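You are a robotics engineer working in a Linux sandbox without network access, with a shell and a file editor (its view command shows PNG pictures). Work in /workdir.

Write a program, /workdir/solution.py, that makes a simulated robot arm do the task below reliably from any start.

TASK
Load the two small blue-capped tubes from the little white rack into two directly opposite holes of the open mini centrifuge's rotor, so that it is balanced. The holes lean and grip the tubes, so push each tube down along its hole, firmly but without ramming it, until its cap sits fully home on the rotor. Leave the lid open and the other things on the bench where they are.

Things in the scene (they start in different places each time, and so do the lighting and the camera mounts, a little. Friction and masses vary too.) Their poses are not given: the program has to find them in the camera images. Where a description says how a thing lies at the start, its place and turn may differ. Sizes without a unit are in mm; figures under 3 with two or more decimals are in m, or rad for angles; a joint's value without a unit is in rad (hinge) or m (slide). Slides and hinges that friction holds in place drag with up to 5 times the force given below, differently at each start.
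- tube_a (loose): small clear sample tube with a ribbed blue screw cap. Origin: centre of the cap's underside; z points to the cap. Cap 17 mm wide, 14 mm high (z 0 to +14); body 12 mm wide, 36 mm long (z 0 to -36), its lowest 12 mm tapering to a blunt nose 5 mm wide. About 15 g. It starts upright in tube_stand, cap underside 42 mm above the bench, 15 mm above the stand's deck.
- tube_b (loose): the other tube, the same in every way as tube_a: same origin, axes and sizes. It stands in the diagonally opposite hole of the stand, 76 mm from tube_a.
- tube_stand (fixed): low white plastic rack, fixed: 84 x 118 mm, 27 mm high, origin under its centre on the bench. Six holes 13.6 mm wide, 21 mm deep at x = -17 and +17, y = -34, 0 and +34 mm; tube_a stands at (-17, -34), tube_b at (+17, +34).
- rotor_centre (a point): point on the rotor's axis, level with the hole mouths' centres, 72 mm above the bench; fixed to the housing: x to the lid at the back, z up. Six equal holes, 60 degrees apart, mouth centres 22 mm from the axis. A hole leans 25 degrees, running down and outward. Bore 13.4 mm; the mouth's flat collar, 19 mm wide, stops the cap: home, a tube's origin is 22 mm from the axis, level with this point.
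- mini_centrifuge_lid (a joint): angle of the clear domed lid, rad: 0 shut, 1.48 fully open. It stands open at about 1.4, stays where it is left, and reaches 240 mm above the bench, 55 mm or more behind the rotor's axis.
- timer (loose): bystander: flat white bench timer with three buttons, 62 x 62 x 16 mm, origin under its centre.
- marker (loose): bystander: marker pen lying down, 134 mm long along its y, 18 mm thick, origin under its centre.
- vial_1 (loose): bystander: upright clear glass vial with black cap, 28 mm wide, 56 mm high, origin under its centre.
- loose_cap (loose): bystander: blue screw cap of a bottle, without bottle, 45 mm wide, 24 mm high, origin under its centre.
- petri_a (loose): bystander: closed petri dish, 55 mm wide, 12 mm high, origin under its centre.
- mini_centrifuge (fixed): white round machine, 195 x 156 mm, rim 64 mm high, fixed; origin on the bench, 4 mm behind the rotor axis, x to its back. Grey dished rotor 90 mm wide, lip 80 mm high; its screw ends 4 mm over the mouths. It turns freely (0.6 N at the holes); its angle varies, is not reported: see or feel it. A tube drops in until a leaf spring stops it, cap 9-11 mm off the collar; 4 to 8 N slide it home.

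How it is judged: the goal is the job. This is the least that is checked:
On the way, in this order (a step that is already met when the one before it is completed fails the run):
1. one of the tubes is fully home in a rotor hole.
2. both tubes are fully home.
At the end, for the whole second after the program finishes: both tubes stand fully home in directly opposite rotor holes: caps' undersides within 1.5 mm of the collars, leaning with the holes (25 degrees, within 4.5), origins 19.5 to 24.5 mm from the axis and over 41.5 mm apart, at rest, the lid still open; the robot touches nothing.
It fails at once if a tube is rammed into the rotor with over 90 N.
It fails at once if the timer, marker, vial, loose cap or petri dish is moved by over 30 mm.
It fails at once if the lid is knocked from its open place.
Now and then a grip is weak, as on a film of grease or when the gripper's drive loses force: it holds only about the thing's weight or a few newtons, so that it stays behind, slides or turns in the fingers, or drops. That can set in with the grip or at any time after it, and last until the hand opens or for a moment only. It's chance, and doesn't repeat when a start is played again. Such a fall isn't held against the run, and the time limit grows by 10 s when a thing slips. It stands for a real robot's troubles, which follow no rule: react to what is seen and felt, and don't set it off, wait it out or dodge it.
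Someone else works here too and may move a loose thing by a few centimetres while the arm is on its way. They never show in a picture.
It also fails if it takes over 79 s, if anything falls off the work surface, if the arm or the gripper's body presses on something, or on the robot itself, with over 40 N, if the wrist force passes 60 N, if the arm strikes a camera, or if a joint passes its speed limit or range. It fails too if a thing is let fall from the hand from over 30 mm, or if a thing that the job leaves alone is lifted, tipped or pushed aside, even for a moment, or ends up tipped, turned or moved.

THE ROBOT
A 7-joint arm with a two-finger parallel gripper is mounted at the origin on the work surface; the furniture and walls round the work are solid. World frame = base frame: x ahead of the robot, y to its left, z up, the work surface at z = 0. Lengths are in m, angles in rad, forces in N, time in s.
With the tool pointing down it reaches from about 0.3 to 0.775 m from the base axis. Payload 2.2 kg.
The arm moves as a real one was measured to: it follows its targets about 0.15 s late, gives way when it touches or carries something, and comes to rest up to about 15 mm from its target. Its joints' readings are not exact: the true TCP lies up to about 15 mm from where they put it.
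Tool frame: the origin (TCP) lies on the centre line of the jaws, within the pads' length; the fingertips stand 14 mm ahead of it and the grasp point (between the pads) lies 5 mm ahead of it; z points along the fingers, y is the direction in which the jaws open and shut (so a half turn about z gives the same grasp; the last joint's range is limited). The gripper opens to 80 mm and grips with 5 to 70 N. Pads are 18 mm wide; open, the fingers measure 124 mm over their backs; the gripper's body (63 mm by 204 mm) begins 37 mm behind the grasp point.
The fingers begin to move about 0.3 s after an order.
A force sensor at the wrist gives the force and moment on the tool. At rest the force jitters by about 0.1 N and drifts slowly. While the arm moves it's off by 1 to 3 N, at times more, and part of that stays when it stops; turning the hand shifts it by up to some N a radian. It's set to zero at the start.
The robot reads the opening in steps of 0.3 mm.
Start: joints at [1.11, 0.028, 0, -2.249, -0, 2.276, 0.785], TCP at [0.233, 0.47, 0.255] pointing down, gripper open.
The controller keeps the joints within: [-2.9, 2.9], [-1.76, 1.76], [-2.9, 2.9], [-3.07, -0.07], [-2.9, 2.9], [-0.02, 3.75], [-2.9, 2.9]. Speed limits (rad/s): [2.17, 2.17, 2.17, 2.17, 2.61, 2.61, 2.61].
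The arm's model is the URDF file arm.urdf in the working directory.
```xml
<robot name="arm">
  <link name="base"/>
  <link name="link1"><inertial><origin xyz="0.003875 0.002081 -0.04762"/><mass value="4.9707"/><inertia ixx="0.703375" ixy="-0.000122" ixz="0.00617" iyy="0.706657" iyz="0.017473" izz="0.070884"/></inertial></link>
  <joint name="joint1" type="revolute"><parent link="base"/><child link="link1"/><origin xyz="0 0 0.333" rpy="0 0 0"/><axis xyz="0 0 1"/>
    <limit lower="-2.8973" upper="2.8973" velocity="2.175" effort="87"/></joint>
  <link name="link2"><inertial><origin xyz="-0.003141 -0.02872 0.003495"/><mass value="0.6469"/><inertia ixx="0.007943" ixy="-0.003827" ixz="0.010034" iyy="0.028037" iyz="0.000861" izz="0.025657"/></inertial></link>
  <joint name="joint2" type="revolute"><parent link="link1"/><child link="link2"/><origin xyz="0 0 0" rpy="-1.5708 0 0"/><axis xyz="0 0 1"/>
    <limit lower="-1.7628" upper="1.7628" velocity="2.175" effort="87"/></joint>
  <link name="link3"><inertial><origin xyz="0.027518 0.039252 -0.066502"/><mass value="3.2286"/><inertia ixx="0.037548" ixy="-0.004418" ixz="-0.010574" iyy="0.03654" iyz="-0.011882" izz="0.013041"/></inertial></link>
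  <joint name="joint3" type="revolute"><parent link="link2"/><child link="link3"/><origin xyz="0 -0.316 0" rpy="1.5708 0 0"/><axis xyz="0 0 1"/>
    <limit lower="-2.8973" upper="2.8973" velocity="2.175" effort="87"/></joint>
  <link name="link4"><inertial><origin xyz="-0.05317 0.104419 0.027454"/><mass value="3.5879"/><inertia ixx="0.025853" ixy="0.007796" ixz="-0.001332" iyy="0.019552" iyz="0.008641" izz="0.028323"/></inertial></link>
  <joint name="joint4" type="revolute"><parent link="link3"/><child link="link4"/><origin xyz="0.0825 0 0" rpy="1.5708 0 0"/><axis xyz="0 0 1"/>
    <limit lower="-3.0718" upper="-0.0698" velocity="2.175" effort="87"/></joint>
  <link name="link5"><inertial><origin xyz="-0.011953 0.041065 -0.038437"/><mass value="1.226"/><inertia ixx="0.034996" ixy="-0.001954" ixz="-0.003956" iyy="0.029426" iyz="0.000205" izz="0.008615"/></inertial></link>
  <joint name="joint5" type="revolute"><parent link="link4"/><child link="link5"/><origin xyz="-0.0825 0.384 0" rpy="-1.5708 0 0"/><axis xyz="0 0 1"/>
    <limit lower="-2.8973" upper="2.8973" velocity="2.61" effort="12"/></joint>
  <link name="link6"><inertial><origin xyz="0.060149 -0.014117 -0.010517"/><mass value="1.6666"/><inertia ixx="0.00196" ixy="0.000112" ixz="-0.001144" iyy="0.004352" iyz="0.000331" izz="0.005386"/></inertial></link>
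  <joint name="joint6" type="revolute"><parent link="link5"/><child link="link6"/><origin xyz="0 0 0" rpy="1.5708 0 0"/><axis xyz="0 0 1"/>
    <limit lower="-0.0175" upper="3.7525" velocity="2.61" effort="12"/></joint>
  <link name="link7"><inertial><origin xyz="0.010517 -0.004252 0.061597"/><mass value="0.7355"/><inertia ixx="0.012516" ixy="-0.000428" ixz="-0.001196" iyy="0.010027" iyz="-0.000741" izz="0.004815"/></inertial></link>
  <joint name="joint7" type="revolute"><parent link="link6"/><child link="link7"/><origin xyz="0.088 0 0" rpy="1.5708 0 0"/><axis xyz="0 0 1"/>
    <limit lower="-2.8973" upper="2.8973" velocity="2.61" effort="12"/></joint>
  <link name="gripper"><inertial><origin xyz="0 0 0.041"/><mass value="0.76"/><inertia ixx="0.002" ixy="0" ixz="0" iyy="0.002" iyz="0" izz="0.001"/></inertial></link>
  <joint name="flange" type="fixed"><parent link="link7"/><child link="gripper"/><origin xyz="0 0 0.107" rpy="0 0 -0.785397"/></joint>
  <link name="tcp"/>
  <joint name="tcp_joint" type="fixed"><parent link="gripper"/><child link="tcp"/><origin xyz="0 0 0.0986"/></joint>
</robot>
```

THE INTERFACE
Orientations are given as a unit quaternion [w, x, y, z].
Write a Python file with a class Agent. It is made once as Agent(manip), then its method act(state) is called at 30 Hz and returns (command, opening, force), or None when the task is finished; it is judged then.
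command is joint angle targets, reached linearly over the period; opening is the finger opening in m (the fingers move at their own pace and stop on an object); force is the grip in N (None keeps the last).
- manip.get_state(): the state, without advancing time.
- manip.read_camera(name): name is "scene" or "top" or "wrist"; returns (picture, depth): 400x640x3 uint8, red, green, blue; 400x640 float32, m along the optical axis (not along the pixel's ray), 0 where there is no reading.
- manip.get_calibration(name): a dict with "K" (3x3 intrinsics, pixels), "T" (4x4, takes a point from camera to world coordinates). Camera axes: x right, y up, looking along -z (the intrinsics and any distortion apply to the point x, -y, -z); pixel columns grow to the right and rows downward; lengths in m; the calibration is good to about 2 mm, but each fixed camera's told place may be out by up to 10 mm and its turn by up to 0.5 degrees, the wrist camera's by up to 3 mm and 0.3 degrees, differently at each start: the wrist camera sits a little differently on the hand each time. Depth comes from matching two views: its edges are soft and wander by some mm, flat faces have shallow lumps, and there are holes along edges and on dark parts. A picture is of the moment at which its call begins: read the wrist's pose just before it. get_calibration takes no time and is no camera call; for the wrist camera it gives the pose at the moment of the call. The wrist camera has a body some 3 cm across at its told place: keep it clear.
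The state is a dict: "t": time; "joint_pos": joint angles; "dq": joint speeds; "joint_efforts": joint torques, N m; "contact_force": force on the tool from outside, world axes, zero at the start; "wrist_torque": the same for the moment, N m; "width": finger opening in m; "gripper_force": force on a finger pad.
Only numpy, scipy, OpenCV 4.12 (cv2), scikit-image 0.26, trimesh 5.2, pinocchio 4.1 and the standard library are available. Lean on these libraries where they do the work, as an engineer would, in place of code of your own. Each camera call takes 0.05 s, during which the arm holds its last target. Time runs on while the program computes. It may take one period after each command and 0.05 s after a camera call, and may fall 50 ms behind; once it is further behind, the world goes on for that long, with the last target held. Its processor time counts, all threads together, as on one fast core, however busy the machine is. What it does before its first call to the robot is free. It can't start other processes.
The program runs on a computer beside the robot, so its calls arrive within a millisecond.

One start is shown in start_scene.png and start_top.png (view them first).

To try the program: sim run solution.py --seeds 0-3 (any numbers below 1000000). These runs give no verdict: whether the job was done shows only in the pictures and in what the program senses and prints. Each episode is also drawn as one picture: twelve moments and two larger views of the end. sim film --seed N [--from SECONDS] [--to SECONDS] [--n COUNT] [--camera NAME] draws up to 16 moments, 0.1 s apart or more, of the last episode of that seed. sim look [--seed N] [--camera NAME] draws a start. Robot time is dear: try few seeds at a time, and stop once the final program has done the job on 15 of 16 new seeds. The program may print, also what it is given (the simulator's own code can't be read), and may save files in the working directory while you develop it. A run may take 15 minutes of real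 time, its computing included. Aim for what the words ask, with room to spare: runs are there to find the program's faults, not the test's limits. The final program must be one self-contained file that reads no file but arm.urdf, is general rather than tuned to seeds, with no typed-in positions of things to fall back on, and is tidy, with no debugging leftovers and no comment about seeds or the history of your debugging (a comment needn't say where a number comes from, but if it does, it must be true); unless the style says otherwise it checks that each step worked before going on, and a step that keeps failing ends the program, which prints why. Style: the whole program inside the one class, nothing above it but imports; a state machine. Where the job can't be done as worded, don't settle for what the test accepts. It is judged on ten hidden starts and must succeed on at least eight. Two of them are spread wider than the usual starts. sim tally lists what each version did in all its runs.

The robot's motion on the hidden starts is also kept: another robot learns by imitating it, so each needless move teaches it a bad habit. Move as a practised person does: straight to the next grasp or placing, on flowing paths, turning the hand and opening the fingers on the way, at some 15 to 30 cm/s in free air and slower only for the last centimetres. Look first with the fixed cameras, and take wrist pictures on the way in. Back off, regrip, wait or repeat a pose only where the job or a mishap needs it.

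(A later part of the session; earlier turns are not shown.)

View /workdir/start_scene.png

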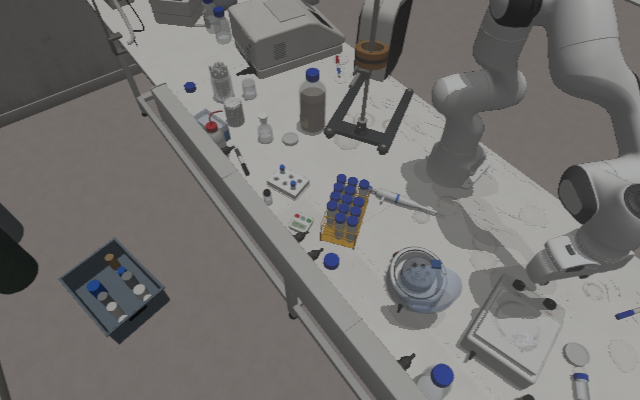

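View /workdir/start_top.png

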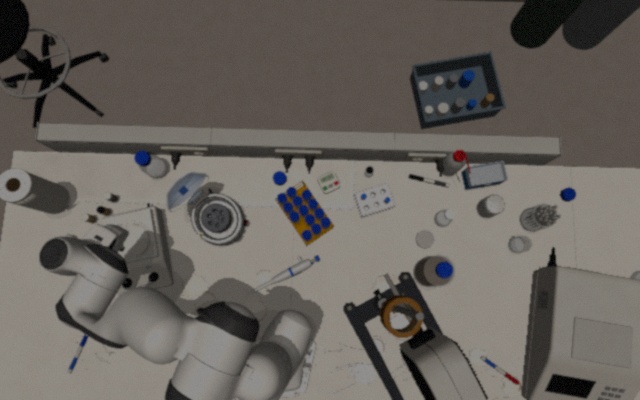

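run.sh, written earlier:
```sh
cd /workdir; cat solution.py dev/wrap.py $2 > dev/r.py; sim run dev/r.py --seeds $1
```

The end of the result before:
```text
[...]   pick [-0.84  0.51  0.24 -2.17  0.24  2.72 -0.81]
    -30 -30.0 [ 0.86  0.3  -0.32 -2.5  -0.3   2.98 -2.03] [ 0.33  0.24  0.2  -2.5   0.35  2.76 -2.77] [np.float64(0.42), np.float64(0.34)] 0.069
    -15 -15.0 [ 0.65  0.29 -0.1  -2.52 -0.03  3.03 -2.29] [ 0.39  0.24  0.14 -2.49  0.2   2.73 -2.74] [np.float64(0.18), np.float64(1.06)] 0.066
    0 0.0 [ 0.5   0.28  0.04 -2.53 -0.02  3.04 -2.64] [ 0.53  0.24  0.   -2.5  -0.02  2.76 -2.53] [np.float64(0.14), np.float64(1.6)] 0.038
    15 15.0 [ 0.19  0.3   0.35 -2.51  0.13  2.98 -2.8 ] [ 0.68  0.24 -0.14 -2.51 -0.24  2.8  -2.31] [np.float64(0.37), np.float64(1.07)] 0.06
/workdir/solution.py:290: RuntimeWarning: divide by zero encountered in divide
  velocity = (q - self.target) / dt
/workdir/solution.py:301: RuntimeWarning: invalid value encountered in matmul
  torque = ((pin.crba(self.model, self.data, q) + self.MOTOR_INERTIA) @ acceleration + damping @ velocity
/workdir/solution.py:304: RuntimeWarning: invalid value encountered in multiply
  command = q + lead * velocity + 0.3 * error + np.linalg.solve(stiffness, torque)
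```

```bash
cd /workdir; time bash dev/run.sh 0-1; cat data/run_*.txt
```

```text
seed 0: ran (22.86 s, 0.07 s of it while the program computed)
  peaks (forces smoothed over 0.04 s; joint_speed as a share of its limit): {'wrist_N': 24.74, 'joint_speed': 0.8}
  printed:
    REACH@0.1 GRASP@4.4 CARRY@5.0 INSERT@8.8 RELEASE@9.8 REACH@10.3 GRASP@14.3 CARRY@14.9 INSERT@18.8 RELEASE@19.8 WITHDRAW@20.4 key 1897459 t 21.4333
seed 1: ran (22.98 s, 0.05 s of it while the program computed)
  peaks (forces smoothed over 0.04 s; joint_speed as a share of its limit): {'wrist_N': 24.81, 'joint_speed': 0.63}
  printed:
    REACH@0.1 GRASP@4.5 CARRY@5.1 INSERT@9.0 RELEASE@10.0 REACH@10.5 GRASP@14.5 CARRY@15.1 INSERT@19.0 RELEASE@20.0 WITHDRAW@20.5 key 1845751 t 21.5833
seed 0 drawn, picture: /workdir/pics/film_12_0.png
seed 1 drawn, picture: /workdir/pics/film_12_1.png
2 run
0.00    map_bench 256ms None [0.4404 0.2227 0.072 ]
0.00    plan_loading 28ms (np.float64(0.8710066497517226), [array([ 0.183 ,  0.3059,  0.2741, -2.498 , -0.    ,  3.0025, -2.7973]), array([ 0.4054,  0.2519,  0.0482, -2.4768, -0.049 ,  2.7479, -2.7349])]) 49.905004958603215
0.13 REACH w 80.6 gf 0 [ 1.11  0.03  0.   -2.25 -0.    2.28  0.79]
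0.13    plan_pick 83ms [-0.6772  0.5387  0.0927 -2.1703  0.0675  2.9433  0.4213]
1.13    find_rotor 20ms True [0.4518 0.2193 0.0708] 24.9
1.13    plan_loading 56ms (np.float64(0.4343429656937145), [array([ 0.5782,  0.3165, -0.1274, -2.473 , -0.1625,  3.0185, -2.4122]), array([ 0.3163,  0.2736,  0.1231, -2.4387,  0.1478,  2.711 , -2.7213])]) 49.905004958603215
3.32    find_racked 4ms None
3.60    find_racked 4ms [ 0.5068 -0.3416  0.042 ]
3.88    find_racked 4ms [ 0.5067 -0.3418  0.042 ]
4.17    find_racked 8ms [ 0.5066 -0.3417  0.042 ]
4.48 GRASP w 38.0 gf 0 [-0.68  0.56  0.09 -2.13  0.06  2.93  0.42]
5.08 CARRY w 14.4 gf 50 [-0.68  0.56  0.09 -2.13  0.06  2.93  0.42]
7.62    find_rotor 12ms True [0.4498 0.213  0.0705] 24.3
7.90    find_rotor 12ms True [0.4505 0.2137 0.0706] 23.9
8.18    find_rotor 12ms True [0.4515 0.2141 0.0705] 24.2
8.47    find_rotor 20ms True [0.4522 0.2138 0.0706] 23.9
8.75    find_rotor 16ms True [0.4525 0.2136 0.0705] 24.0
9.00 INSERT w 14.4 gf 50 [ 0.62  0.17 -0.18 -2.56 -0.21  2.96 -2.38]
10.00 RELEASE w 14.4 gf 50 [ 0.61  0.32 -0.17 -2.48 -0.19  3.03 -2.38]
10.52 REACH w 25.2 gf 4 [ 0.61  0.32 -0.17 -2.48 -0.19  3.03 -2.38]
10.52    plan_pick 48ms [-0.2314  0.6018 -0.4675 -2.2572 -0.287   3.1958 -1.4546]
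13.27    find_racked 4ms None
13.55    find_racked 4ms None
13.83    find_racked 4ms [ 0.4566 -0.4046  0.042 ]
14.12    find_racked 4ms [ 0.4563 -0.4043  0.042 ]
14.47 GRASP w 38.0 gf 0 [-0.27  0.62 -0.45 -2.21 -0.29  3.17 -1.47]
15.07 CARRY w 14.4 gf 50 [-0.27  0.62 -0.45 -2.21 -0.29  3.17 -1.47]
17.60    find_rotor 16ms True [0.4488 0.2151 0.0707] 30.5
17.88    find_rotor 16ms True [0.4493 0.2164 0.0707] 31.3
18.17    find_rotor 8ms True [0.4497 0.2172 0.0706] 30.8
18.45    find_rotor 8ms True [0.4501 0.2178 0.0705] 30.5
18.73    find_rotor 8ms True [0.4501 0.2182 0.0705] 30.3
18.98 INSERT w 15.5 gf 10 [ 0.35  0.21  0.08 -2.4   0.07  2.62 -2.67]
19.98 RELEASE w 14.4 gf 57 [ 0.35  0.27  0.09 -2.45  0.07  2.73 -2.67]
20.50 WITHDRAW w 25.2 gf 2 [ 0.35  0.27  0.09 -2.45  0.07  2.74 -2.68]
0.00    map_bench 315ms None [0.4183 0.2509 0.072 ]
0.00    plan_loading 36ms (np.float64(0.7217316018989669), [array([ 0.4997,  0.2842,  0.0442, -2.5239, -0.0153,  3.0397, -2.6367]), array([ 0.5328,  0.2368,  0.0035, -2.4985, -0.0153,  2.755 , -2.5312])]) 41.35217473002692
0.13 REACH w 80.6 gf 0 [ 1.11  0.03  0.   -2.25 -0.    2.28  0.79]
0.13    plan_pick 84ms [-0.8433  0.5064  0.2391 -2.1727  0.2366  2.7185 -0.8068]
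0.87    find_rotor 28ms True [0.4151 0.252  0.0703] 3.4
0.87    plan_loading 68ms (np.float64(0.05938374404660651), [array([ 0.9361,  0.3049, -0.3899, -2.4833, -0.405 ,  2.9205, -1.9261]), array([ 0.3361,  0.2427,  0.2136, -2.5119,  0.413 ,  2.7908, -2.7123])]) 41.35217473002692
3.22    find_racked 4ms [ 0.4736 -0.3163  0.042 ]
3.50    find_racked 4ms [ 0.4723 -0.3168  0.042 ]
3.78    find_racked 4ms [ 0.4721 -0.317   0.042 ]
4.07    find_racked 4ms [ 0.472  -0.3169  0.042 ]
4.38 GRASP w 38.0 gf 0 [-0.86  0.51  0.24 -2.17  0.24  2.72 -0.82]
4.98 CARRY w 14.4 gf 50 [-0.86  0.51  0.24 -2.17  0.24  2.72 -0.82]
7.42    find_rotor 8ms True [0.4145 0.2448 0.0703] 4.8
7.70    find_rotor 12ms True [0.415  0.2454 0.0704] 4.0
7.98    find_rotor 12ms True [0.4159 0.2456 0.0703] 4.5
8.27    find_rotor 12ms True [0.4168 0.2453 0.0704] 4.3
8.75 INSERT w 14.4 gf 50 [ 1.    0.15 -0.45 -2.56 -0.47  2.84 -1.89]
9.78 RELEASE w 14.4 gf 52 [ 0.95  0.31 -0.41 -2.49 -0.4   2.94 -1.93]
10.30 REACH w 25.2 gf 6 [ 0.94  0.3  -0.41 -2.49 -0.4   2.94 -1.93]
10.30    plan_pick 84ms [-0.1562  0.5605 -0.5207 -2.3691 -0.2794  3.2492 -1.4522]
13.08    find_racked 4ms [ 0.4233 -0.3809  0.042 ]
13.37    find_racked 0ms [ 0.42   -0.3816  0.042 ]
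13.65    find_racked 4ms [ 0.4182 -0.3836  0.042 ]
13.93    find_racked 4ms [ 0.4178 -0.384   0.042 ]
14.28 GRASP w 38.0 gf 0 [-0.18  0.57 -0.53 -2.36 -0.3   3.25 -1.47]
14.88 CARRY w 14.4 gf 50 [-0.18  0.57 -0.53 -2.36 -0.3   3.25 -1.47]
17.45    find_rotor 12ms True [0.413  0.2455 0.0706] 16.1
17.73    find_rotor 24ms True [0.4137 0.2469 0.0704] 15.9
18.02    find_rotor 8ms True [0.4144 0.2484 0.0704] 15.8
18.30    find_rotor 12ms True [0.4144 0.2495 0.0704] 15.7
18.58    find_rotor 12ms True [0.4144 0.2503 0.0704] 15.5
18.83 INSERT w 14.4 gf 50 [ 0.42  0.17  0.1  -2.47  0.2   2.67 -2.57]
19.83 RELEASE w 14.4 gf 58 [ 0.42  0.23  0.12 -2.52  0.22  2.78 -2.59]
20.35 WITHDRAW w 25.2 gf 1 [ 0.42  0.23  0.12 -2.52  0.22  2.78 -2.59]

real	1m39.744s
user	0m0.058s
sys	0m0.026s
```

```bash
cd /workdir; cat > dev/show.py <<'E'
import sys;sys.path.insert(0,'.')
from c import *
d=pickle.load(open('data/run_%s.pkl'%sys.argv[1],'rb'));t0,t1=map(float,sys.argv[2:4]);full=len(sys.argv)>4
L=[]
for p in d['pics']:
    if t0<=p['st']['t']<=t1 and (full or p['cam']=='wrist'):
        i=cv2.convertScaleAbs(p['i'][...,::-1],alpha=1.4);z=cm(p['z'],.09,.19)
        im=i if full else np.hstack([i[150:,200:440],z[150:,200:440]])
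        im=np.ascontiguousarray(im);cv2.putText(im,'%s %.2f'%(p['name'],p['st']['t']),(5,15),0,.5,(0,255,255));L.append(im)
cv2.imwrite('pics/s.png',grid(L,3 if full else 4))
E
cat > dev/tr.py <<'E'
import sys;sys.path.insert(0,'.')
from c import *
from solution import Agent
a=Agent(None)
d=pickle.load(open('data/run_%s.pkl'%sys.argv[1],'rb'));t0,t1=map(float,sys.argv[2:4]);k=int(sys.argv[4]) if len(sys.argv)>4 else 1
T=[l['due'] for l in d['log']];Q=np.array([l['q'] for l in d['log']])
for l in d['log'][::k]:
    st=l['st']
    if t0<=st['t']<=t1:
        a.joint_offset=l['off'];P=a.pose(st['joint_pos']);D=a.pose(np.array([np.interp(st['t']-.075,T,Q[:,j]) for j in range(7)]))
        s=''
        if l['held'] is not None:
            m,ax=l['hole'];tg=a.unit(np.cross(ax,a.UP));B=np.array([np.cross(tg,ax),tg,ax]);s=np.round(B@(P.act(l['held'][0])-m)*1e3,1),np.round(B@st['contact_force'],1)
        print('%.2f'%st['t'],l['name'],(P.translation*1e3).round(),'err',np.round((P.translation-D.translation)*1e3,1),'F',st['contact_force'].round(1),'w %.1f gf %.0f'%(st['width']*1e3,st['gripper_force']),*s)
E
python dev/show.py 1897459 3.7 22; python dev/tr.py 1897459 8.4 10.8 2;python dev/tr.py 1897459 18.6 20.8 2; python dev/tr.py 1845751 17.6 20.8 2
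```

View /workdir/pics/s.png

View /workdir/pics/film_12_1.png

```text
8.45 CARRY [410. 245. 139.] err [-0.7  1.1  0.5] F [-1.6 -1.7 -0.1] w 14.4 gf 50 [ 2.5  0.2 55.9] [-1.6 -1.5  0.6]
8.52 CARRY [411. 245. 136.] err [-1.   0.1  1.1] F [-1.4 -1.4 -0.1] w 14.4 gf 50 [ 1.8 -0.4 53. ] [-1.4 -1.3  0.6]
8.58 CARRY [412. 244. 133.] err [-1.  -0.8  1.4] F [-1.  -2.  -0.6] w 14.4 gf 50 [ 1.1 -1.  50.1] [-1.3 -1.9 -0.1]
8.65 CARRY [412. 244. 130.] err [-0.7 -1.1  1.2] F [-1.1 -3.2 -0.9] w 14.4 gf 50 [ 0.5 -1.2 47. ] [-1.5 -3.1 -0.2]
8.72 CARRY [413. 244. 127.] err [-0.5 -1.1  0.6] F [-1.  -2.  -0.1] w 14.4 gf 50 [-0.1 -1.  44.5] [-1.  -1.9  0.4]
8.78 INSERT [413. 244. 126.] err [-0.1 -1.  -0. ] F [-0.5 -1.7 -0.5] w 14.4 gf 50 [-0.2 -0.9 43.1] [-0.8 -1.7 -0.2]
8.85 INSERT [414. 244. 126.] err [ 0.1 -0.9 -0. ] F [-1.5 -1.7 -0.1] w 14.4 gf 50 [-0.  -0.9 42.7] [-1.5 -1.6  0.6]
8.92 INSERT [415. 245. 125.] err [ 0.2 -0.7  0.5] F [-1.5 -2.1  0.7] w 14.4 gf 50 [ 0.3 -0.8 41.7] [-1.2 -1.9  1.3]
8.98 INSERT [416. 245. 123.] err [ 0.3 -0.2  0.9] F [-1.4 -2.3  1. ] w 14.4 gf 50 [ 0.6 -0.3 39.1] [-1.  -2.2  1.6]
9.05 INSERT [417. 246. 119.] err [0.3 0.3 0.4] F [-1.6 -2.3  0. ] w 14.4 gf 50 [ 0.4  0.2 35.4] [-1.6 -2.2  0.8]
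9.12 INSERT [418. 246. 116.] err [ 0.1  0.5 -0.2] F [-1.5 -2.2  0.2] w 14.4 gf 50 [ 0.   0.4 31.5] [-1.5 -2.1  0.9]
9.18 INSERT [420. 246. 112.] err [ 0.1  0.4 -0.5] F [-0.7 -2.7  1.4] w 14.4 gf 50 [-0.1  0.4 27.9] [-0.2 -2.7  1.6]
9.25 INSERT [422. 246. 110.] err [1.1 0.2 0. ] F [-0.4 -2.4  1.1] w 14.4 gf 50 [ 1.   0.1 24.6] [-0.1 -2.3  1.2]
9.32 INSERT [424. 246. 107.] err [ 1.4 -0.1  0.4] F [-0.7 -2.  -0.1] w 14.4 gf 50 [ 1.5 -0.3 21.5] [-0.8 -1.9  0.2]
9.38 INSERT [425. 246. 104.] err [ 1.3 -0.   0.5] F [-0.5 -2.5  0.8] w 14.4 gf 50 [ 1.4 -0.2 18.3] [-0.3 -2.5  1.1]
9.45 INSERT [427. 246. 101.] err [1.3 0.1 0.7] F [-0.4 -1.8  1.3] w 14.4 gf 50 [ 1.5 -0.1 15.1] [ 0.  -1.7  1.5]
9.52 INSERT [428. 247.  99.] err [1.7 0.4 1.2] F [-1.  -2.2  2.7] w 14.4 gf 50 [ 2.1  0.3 12.1] [ 0.1 -2.2  2.9]
9.58 INSERT [430. 247.  96.] err [2.1 0.4 1.8] F [-1.  -2.5  3.1] w 14.4 gf 50 [2.8 0.3 9.1] [ 0.2 -2.4  3.3]
9.65 INSERT [432. 247.  94.] err [2.  0.5 2.1] F [ 0.4 -2.7  1.7] w 14.4 gf 50 [2.8 0.4 6.1] [ 0.9 -2.7  1.5]
9.72 INSERT [433. 247.  91.] err [2.  0.5 1.9] F [-1.  -2.   2.4] w 14.4 gf 50 [2.7 0.4 2.6] [-0.  -1.9  2.7]
9.78 RELEASE [434. 248.  89.] err [2.4 0.8 1.9] F [-19.4 -10.4  30.9] w 14.4 gf 52 [3.2 0.7 0.2] [-5.1 -8.9 36.5]
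9.90 RELEASE [434. 247.  89.] err [1.6 0.3 2.4] F [-1.7 -2.1  9.1] w 14.4 gf 51 [2.6 0.3 0.8] [ 2.2 -2.   9. ]
9.97 RELEASE [434. 247.  89.] err [1.7 0.4 2.5] F [-2.5 -2.5  5.8] w 14.4 gf 51 [2.7 0.4 0.9] [ 0.  -2.3  6.4]
10.03 RELEASE [434. 247.  89.] err [1.7 0.4 2.5] F [-2.  -2.4  5.6] w 14.4 gf 50 [2.8 0.4 0.9] [ 0.4 -2.2  6. ]
10.10 RELEASE [434. 247.  89.] err [1.8 0.4 2.6] F [-1.4 -2.7  6. ] w 14.4 gf 50 [2.8 0.4 0.9] [ 1.  -2.6  6.1]
10.17 RELEASE [434. 247.  89.] err [1.7 0.4 2.5] F [-0.5 -2.8  2.9] w 15.5 gf 2 [2.8 0.4 0.9] [ 0.6 -2.8  2.9]
10.23 RELEASE [434. 247.  89.] err [ 1.6 -0.1  2.4] F [-6.1 -9.6 11.9] w 20.5 gf 8 [ 2.6 -0.1  0.8] [-1.1 -9.1 13.7]
10.30 REACH [434. 245.  89.] err [ 2.2 -2.1  2.9] F [-4.3 -8.9  9.6] w 25.2 gf 6 [-41.2   2.2  21.6] [8.5 8.5 6.6]
10.42 REACH [435. 244.  90.] err [ 2.5 -2.9  3.1] F [-3.6 -7.4  7.5] w 26.9 gf 5 [-41.2   3.   22. ] [6.9 7.1 5.1]
10.48 REACH [435. 244.  90.] err [ 2.5 -2.8  2.9] F [-3.3 -7.6  7.8] w 26.9 gf 5 [-41.2   3.   21.9] [6.8 7.3 5.5]
10.55 REACH [434. 244.  90.] err [ 2.3 -2.7  1.7] F [-1.8 -5.6  4.3] w 26.9 gf 3 [-40.8   2.9  22.1] [3.8 5.5 3. ]
10.62 REACH [433. 244.  92.] err [ 1.5 -1.9 -0.4] F [-0.3 -3.  -1.1] w 26.9 gf 0 [-38.9   2.4  23. ] [ 0.   2.9 -1.2]
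10.68 REACH [431. 246.  96.] err [ 0.4  0.6 -2.9] F [-0.3 -1.9 -0.3] w 28.2 gf 0 [-35.2   0.6  26. ] [ 0.3  1.9 -0.5]
10.75 REACH [428. 247. 104.] err [-0.2  3.1 -4.5] F [-1.1 -2.3 -0.6] w 33.3 gf 0 [-29.5  -0.3  32.4] [ 0.9  2.2 -1.1]
18.70 CARRY [415. 248. 130.] err [-0.8 -0.8  0.2] F [-0.8 -2.2 -0.3] w 14.4 gf 50 [ 3.2  1.9 46. ] [ 1.1  1.9 -0.9]
18.77 CARRY [415. 249. 127.] err [-0.7 -1.1 -0.6] F [-1.2 -2.2 -0.5] w 14.4 gf 50 [ 1.5  1.5 43.1] [ 1.4  1.8 -1.2]
18.83 INSERT [416. 249. 125.] err [-0.6 -0.6 -1. ] F [-1.2 -1.3 -0.6] w 14.4 gf 50 [ 0.4  0.7 42. ] [ 1.1  0.9 -1.2]
18.90 INSERT [416. 250. 125.] err [-0.2  0.1 -0.6] F [-0.9 -2.  -0. ] w 14.4 gf 50 [-0.   0.  42.4] [ 1.3  1.6 -0.6]
18.97 INSERT [416. 251. 125.] err [0.1 0.5 0.2] F [-0.8 -1.8  0.2] w 14.4 gf 50 [-0.1 -0.3 42.5] [ 1.3  1.5 -0.4]
19.03 INSERT [416. 250. 124.] err [0.4 0.7 1. ] F [-0.9 -1.7  0.6] w 14.4 gf 50 [-0.  -0.4 41.1] [1.5 1.4 0. ]
19.10 INSERT [414. 250. 121.] err [0.5 0.5 1. ] F [-1.2 -2.   0.3] w 14.4 gf 50 [-0.  -0.2 37.9] [ 1.6  1.6 -0.5]
19.17 INSERT [413. 249. 117.] err [0.2 0.2 0.3] F [-1.3 -2.2  0.3] w 14.4 gf 50 [-0.   0.  33.8] [ 1.8  1.7 -0.5]
19.23 INSERT [411. 249. 114.] err [ 0.1  0.1 -0.4] F [-2.1 -1.   0.7] w 14.4 gf 50 [-0.2  0.1 29.8] [ 2.4  0.4 -0.4]
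19.30 INSERT [410. 249. 111.] err [ 0.2  0.4 -0.5] F [-2.3 -1.3  0.8] w 14.4 gf 50 [-0.3 -0.2 26.5] [ 2.6  0.6 -0.3]
19.37 INSERT [409. 249. 108.] err [ 0.2  0.7 -0.2] F [-1.7 -1.6 -0.2] w 14.4 gf 50 [-0.3 -0.5 23.4] [ 1.8  1.  -1.1]
19.43 INSERT [407. 248. 105.] err [0.1 0.7 0.1] F [-1.8 -1.2  0.4] w 14.4 gf 50 [-0.2 -0.5 20.3] [ 2.   0.7 -0.4]
19.50 INSERT [406. 248. 102.] err [0.1 0.6 0.2] F [-1.5 -1.4  0.8] w 14.4 gf 50 [-0.1 -0.4 17. ] [ 2.   1.  -0.1]
19.57 INSERT [404. 247.  99.] err [0.  0.4 0.3] F [-2. -2.  2.] w 14.4 gf 50 [ 0.1 -0.3 13.8] [3.1 1.4 0.7]
19.63 INSERT [403. 247.  97.] err [-0.1  0.4  0.8] F [-2.6 -1.2  3.6] w 14.4 gf 50 [ 0.5 -0.3 10.8] [4.1 0.4 2.1]
19.70 INSERT [401. 246.  94.] err [-0.4  0.3  1.1] F [-1.4 -1.9 -0.3] w 14.4 gf 50 [ 0.9 -0.3  7.7] [ 1.5  1.5 -1. ]
19.77 INSERT [399. 246.  91.] err [-1.   0.   0.7] F [-1.  -1.9  1.5] w 14.4 gf 50 [ 1.3 -0.1  3.6] [2.  1.6 0.8]
19.83 RELEASE [399. 246.  89.] err [-0.2  0.4  1.2] F [-5.5 -5.8 21.5] w 14.4 gf 58 [ 0.9 -0.1  1.7] [15.3  4.1 16.5]
19.95 RELEASE [399. 245.  90.] err [0.3 0.3 3.2] F [-1.9 -2.1  6.1] w 14.4 gf 52 [1.3 0.  2.7] [4.7 1.5 4.5]
20.02 RELEASE [399. 245.  90.] err [0.3 0.3 3.3] F [-2.2 -1.4  5.2] w 14.4 gf 52 [1.3 0.  2.7] [4.5 0.8 3.7]
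20.08 RELEASE [399. 245.  90.] err [0.3 0.3 3.3] F [-1.8 -1.7  5.3] w 14.4 gf 52 [1.3 0.  2.7] [4.2 1.2 3.9]
20.15 RELEASE [399. 245.  90.] err [0.3 0.4 3.3] F [-2.5 -1.9  5.7] w 14.4 gf 52 [1.3 0.  2.7] [5.  1.1 3.9]
20.22 RELEASE [399. 246.  90.] err [0.3 0.4 3.3] F [-2.3  0.2  5.3] w 15.8 gf 4 [ 1.3 -0.   2.7] [ 4.2 -0.8  3.9]
20.28 RELEASE [399. 247.  91.] err [0.8 1.6 3.9] F [-0.3  2.   2.7] w 20.5 gf 2 [ 0.8 -1.1  3.6] [ 0.9 -2.   2.5]
20.35 WITHDRAW [399. 248.  91.] err [0.7 3.1 4.4] F [-0.6  2.5  1.4] w 25.2 gf 1 [-37.2   2.5  21.7] [0.7 2.6 1.2]
20.47 WITHDRAW [399. 249.  91.] err [0.4 3.7 4.4] F [-0.5  2.6  1.7] w 26.9 gf 2 [-37.3   3.2  21.8] [1.  2.6 1.5]
20.53 WITHDRAW [399. 249.  91.] err [0.5 3.8 4.1] F [-0.6  2.8  2.9] w 26.9 gf 2 [-37.2   3.2  21.6] [1.4 2.8 2.5]
20.60 WITHDRAW [399. 249.  91.] err [0.9 3.9 2.8] F [-0.4  2.4  1.5] w 26.9 gf 2 [-37.    3.2  21.6] [0.9 2.5 1.2]
20.67 WITHDRAW [399. 248.  92.] err [1.1 3.6 0.2] F [-0.3 -0.8 -1.2] w 26.9 gf 0 [-36.9   2.6  22.9] [-1.  -0.7 -0.8]
20.73 WITHDRAW [397. 245.  95.] err [ 0.6  1.4 -3.4] F [-1.7 -1.6 -2.4] w 26.9 gf 0 [-37.8  -0.1  26.9] [-2.9 -1.1 -1.3]
20.80 WITHDRAW [395. 241. 102.] err [ 0.7 -1.  -5.2] F [-1.5 -2.6 -0.7] w 26.9 gf 0 [-37.7  -3.6  34.3] [-2.2 -2.1  0.2]
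17.68 CARRY [442.  84. 213.] err [-0.6 -0.   0.8] F [-1.5  0.9  1.1] w 15.5 gf 10 [104.5 108.   90.4] [ 1.2 -1.5  0.6]
17.75 CARRY [441. 103. 213.] err [ 0.2  0.3 -0.4] F [-0.7  1.7  0.4] w 15.5 gf 10 [96.2 91.4 93.7] [-0.1 -1.9  0.5]
17.82 CARRY [440. 121. 213.] err [ 0.7 -0.7 -0.8] F [ 0.   1.2 -1.6] w 15.5 gf 10 [88.6 76.1 96.9] [-1.3 -1.  -1.2]
17.88 CARRY [439. 139. 212.] err [ 0.8 -0.5 -0.7] F [1.2 1.9 1.2] w 15.5 gf 10 [82.5 59.9 99.7] [-1.3 -1.   1.9]
18.00 CARRY [437. 172. 211.] err [-0.4  2.6  0.8] F [-0.8  3.4  0.4] w 15.5 gf 10 [ 68.4  31.2 104.6] [-0.8 -3.3  0.8]
18.07 CARRY [436. 186. 208.] err [-1.3  2.8  1.6] F [0.1 5.1 2.1] w 15.5 gf 10 [ 61.9  18.6 104.8] [-1.6 -4.3  3. ]
18.13 CARRY [435. 194. 202.] err [-1.7  1.1  2. ] F [-0.9  3.7  1.4] w 15.5 gf 10 [ 56.   11.7 101.1] [-0.4 -3.6  1.8]
18.25 CARRY [438. 198. 183.] err [-1.4 -3.1  0.6] F [-0.7  1.1  1.6] w 15.5 gf 10 [44.2 10.6 85.6] [ 0.7 -1.3  1.4]
18.32 CARRY [442. 200. 170.] err [-0.8 -5.1 -1.6] F [ 0.2  1.2 -1.3] w 15.5 gf 10 [34.8 10.5 75.6] [-1.3 -0.9 -0.8]
18.38 CARRY [446. 205. 160.] err [ 0.4 -4.2 -2.7] F [ 0.4  0.8 -0.8] w 15.5 gf 10 [25.4  8.7 68.6] [-1.1 -0.5 -0.4]
18.45 CARRY [448. 210. 153.] err [ 1.  -1.6 -2.1] F [-0.4  2.  -0.3] w 15.5 gf 10 [18.7  5.8 64.5] [-0.8 -1.9 -0. ]
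18.57 CARRY [450. 217. 145.] err [ 0.3  2.1 -0.1] F [-1.2  1.5  0. ] w 15.5 gf 10 [10.9  0.6 59.1] [ 0.3 -1.9 -0.1]
18.63 CARRY [450. 218. 141.] err [-0.3  2.   1. ] F [-0.4  2.  -0.2] w 15.5 gf 10 [ 8.5 -0.3 56.1] [-0.7 -1.9  0.1]
18.70 CARRY [451. 218. 138.] err [-0.7  0.9  1.5] F [-0.5  1.   0.3] w 15.5 gf 10 [ 6.9 -0.  53.1] [ 0.1 -1.2  0.3]
18.82 CARRY [451. 217. 132.] err [-0.8 -0.9  1.1] F [-0.6  0.8  0.3] w 15.5 gf 10 [ 4.4  1.1 47.7] [ 0.2 -1.   0.2]
18.88 CARRY [451. 217. 128.] err [-0.7 -1.2  0.1] F [-0.7  1.   0.4] w 15.5 gf 10 [ 2.5  1.1 44.3] [ 0.3 -1.2  0.3]
18.95 CARRY [452. 218. 126.] err [-0.6 -1.  -0.9] F [-0.3  1.3 -0.9] w 15.5 gf 10 [ 0.9  0.7 42.2] [-0.7 -1.3 -0.7]
19.02 INSERT [452. 219. 125.] err [-0.3 -0.4 -0.9] F [-0.6  1.3 -0.3] w 15.5 gf 10 [ 0.1  0.3 42. ] [-0.3 -1.4 -0.2]
19.08 INSERT [452. 219. 126.] err [ 0.2  0.1 -0.3] F [0.1 1.5 0.4] w 15.5 gf 10 [-0.2  0.  42.6] [-0.6 -1.3  0.7]
19.15 INSERT [452. 219. 125.] err [0.4 0.4 0.6] F [-0.4  1.1  0.1] w 15.5 gf 10 [-0.2 -0.1 42.1] [-0.1 -1.1  0.1]
19.22 INSERT [451. 219. 123.] err [0.5 0.5 1.2] F [-0.1  1.5  0.9] w 15.5 gf 10 [-0.1 -0.  39.8] [-0.2 -1.4  1.1]
19.28 INSERT [450. 218. 120.] err [0.4 0.1 0.8] F [ 0.2  1.4 -0.4] w 15.5 gf 10 [ 0.1  0.1 36. ] [-1.  -1.1  0. ]
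19.35 INSERT [448. 217. 116.] err [ 0.2 -0.2  0.1] F [-0.6  1.4 -0.3] w 15.5 gf 10 [ 0.1  0.3 31.9] [-0.3 -1.5 -0.1]
19.42 INSERT [447. 216. 112.] err [ 0.2 -0.3 -0.4] F [-0.5  1.4  0.2] w 15.5 gf 10 [-0.1  0.4 28.1] [-0.2 -1.4  0.3]
19.48 INSERT [446. 215. 109.] err [ 0.3 -0.1 -0.5] F [-1.1  1.6  0.1] w 15.5 gf 10 [-0.3  0.3 24.8] [ 0.2 -2.   0.1]
19.55 INSERT [445. 215. 106.] err [ 0.4  0.1 -0.3] F [-0.8  1.7 -0.1] w 15.5 gf 10 [-0.4  0.2 21.7] [-0.2 -1.9  0. ]
19.62 INSERT [444. 214. 104.] err [ 0.4  0.2 -0.1] F [-1.2  1.8  0.4] w 15.5 gf 10 [-0.4  0.1 18.5] [ 0.3 -2.2  0.3]
19.68 INSERT [443. 214. 101.] err [0.4 0.3 0. ] F [-1.7  1.4  0.6] w 15.5 gf 10 [-0.4 -0.  15.3] [ 0.9 -2.1  0.2]
19.75 INSERT [441. 213.  98.] err [0.4 0.5 0.2] F [-0.7  1.3  0.8] w 15.5 gf 10 [-0.4 -0.1 12.2] [ 0.3 -1.5  0.7]
19.82 INSERT [440. 212.  95.] err [0.7 0.7 0.6] F [-0.3  1.4  2.6] w 14.4 gf 50 [-0.6 -0.2  9.4] [ 0.7 -1.3  2.6]
19.88 INSERT [439. 212.  93.] err [0.6 0.8 0.9] F [0.6 1.5 1. ] w 14.4 gf 50 [-0.4 -0.3  6.3] [-0.7 -1.   1.4]
19.95 INSERT [437. 211.  89.] err [0.2 0.7 0.5] F [0.6 2.  2. ] w 14.4 gf 50 [-0.2 -0.5  2.4] [-0.6 -1.4  2.5]
20.07 RELEASE [438. 211.  89.] err [1.4 1.  1.9] F [-2.4  1.   5.9] w 14.4 gf 53 [-0.5 -0.   2.1] [ 3.9 -2.1  4.7]
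20.13 RELEASE [438. 211.  89.] err [1.3 1.  2. ] F [-1.7  1.8  5.6] w 14.4 gf 52 [-0.3 -0.1  2.1] [ 2.9 -2.4  4.8]
20.20 RELEASE [438. 211.  89.] err [1.3 1.  2. ] F [-1.8  1.7  4.9] w 14.4 gf 52 [-0.3 -0.1  2.1] [ 2.7 -2.3  4.2]
20.27 RELEASE [438. 211.  89.] err [1.3 1.  2. ] F [-1.5  1.8  5.1] w 14.4 gf 52 [-0.4 -0.1  2.2] [ 2.6 -2.3  4.5]
20.33 RELEASE [438. 211.  89.] err [1.3 1.1 2. ] F [-0.8  1.6  3.6] w 14.4 gf 52 [-0.4 -0.1  2.2] [ 1.4 -1.8  3.3]
20.40 RELEASE [438. 211.  89.] err [1.3 1.6 2.2] F [-0.7  5.7  3.4] w 17.8 gf 3 [-0.5 -0.6  2.4] [-0.6 -5.2  4.1]
20.47 RELEASE [437. 213.  89.] err [1.  3.5 2.6] F [-0.2  6.4  1.9] w 23.5 gf 2 [-1.  -2.4  3.1] [-2.  -5.7  3. ]
20.58 WITHDRAW [437. 214.  89.] err [0.5 4.7 2.6] F [-0.7  6.   3. ] w 26.5 gf 2 [-36.7   3.7  19.7] [3.4 5.5 1.7]
20.65 WITHDRAW [437. 215.  89.] err [0.4 4.8 2.6] F [-0.8  6.3  3. ] w 26.9 gf 2 [-36.7   3.7  19.7] [3.5 5.8 1.7]
20.72 WITHDRAW [437. 215.  89.] err [0.5 4.8 2.1] F [-0.9  6.2  2.9] w 26.9 gf 2 [-36.6   3.8  19.7] [3.4 5.7 1.6]
20.78 WITHDRAW [437. 214.  90.] err [0.8 4.6 0.5] F [-0.3  3.2  0.3] w 26.9 gf 0 [-36.4   3.3  20.7] [ 1.4  2.9 -0.3]
```

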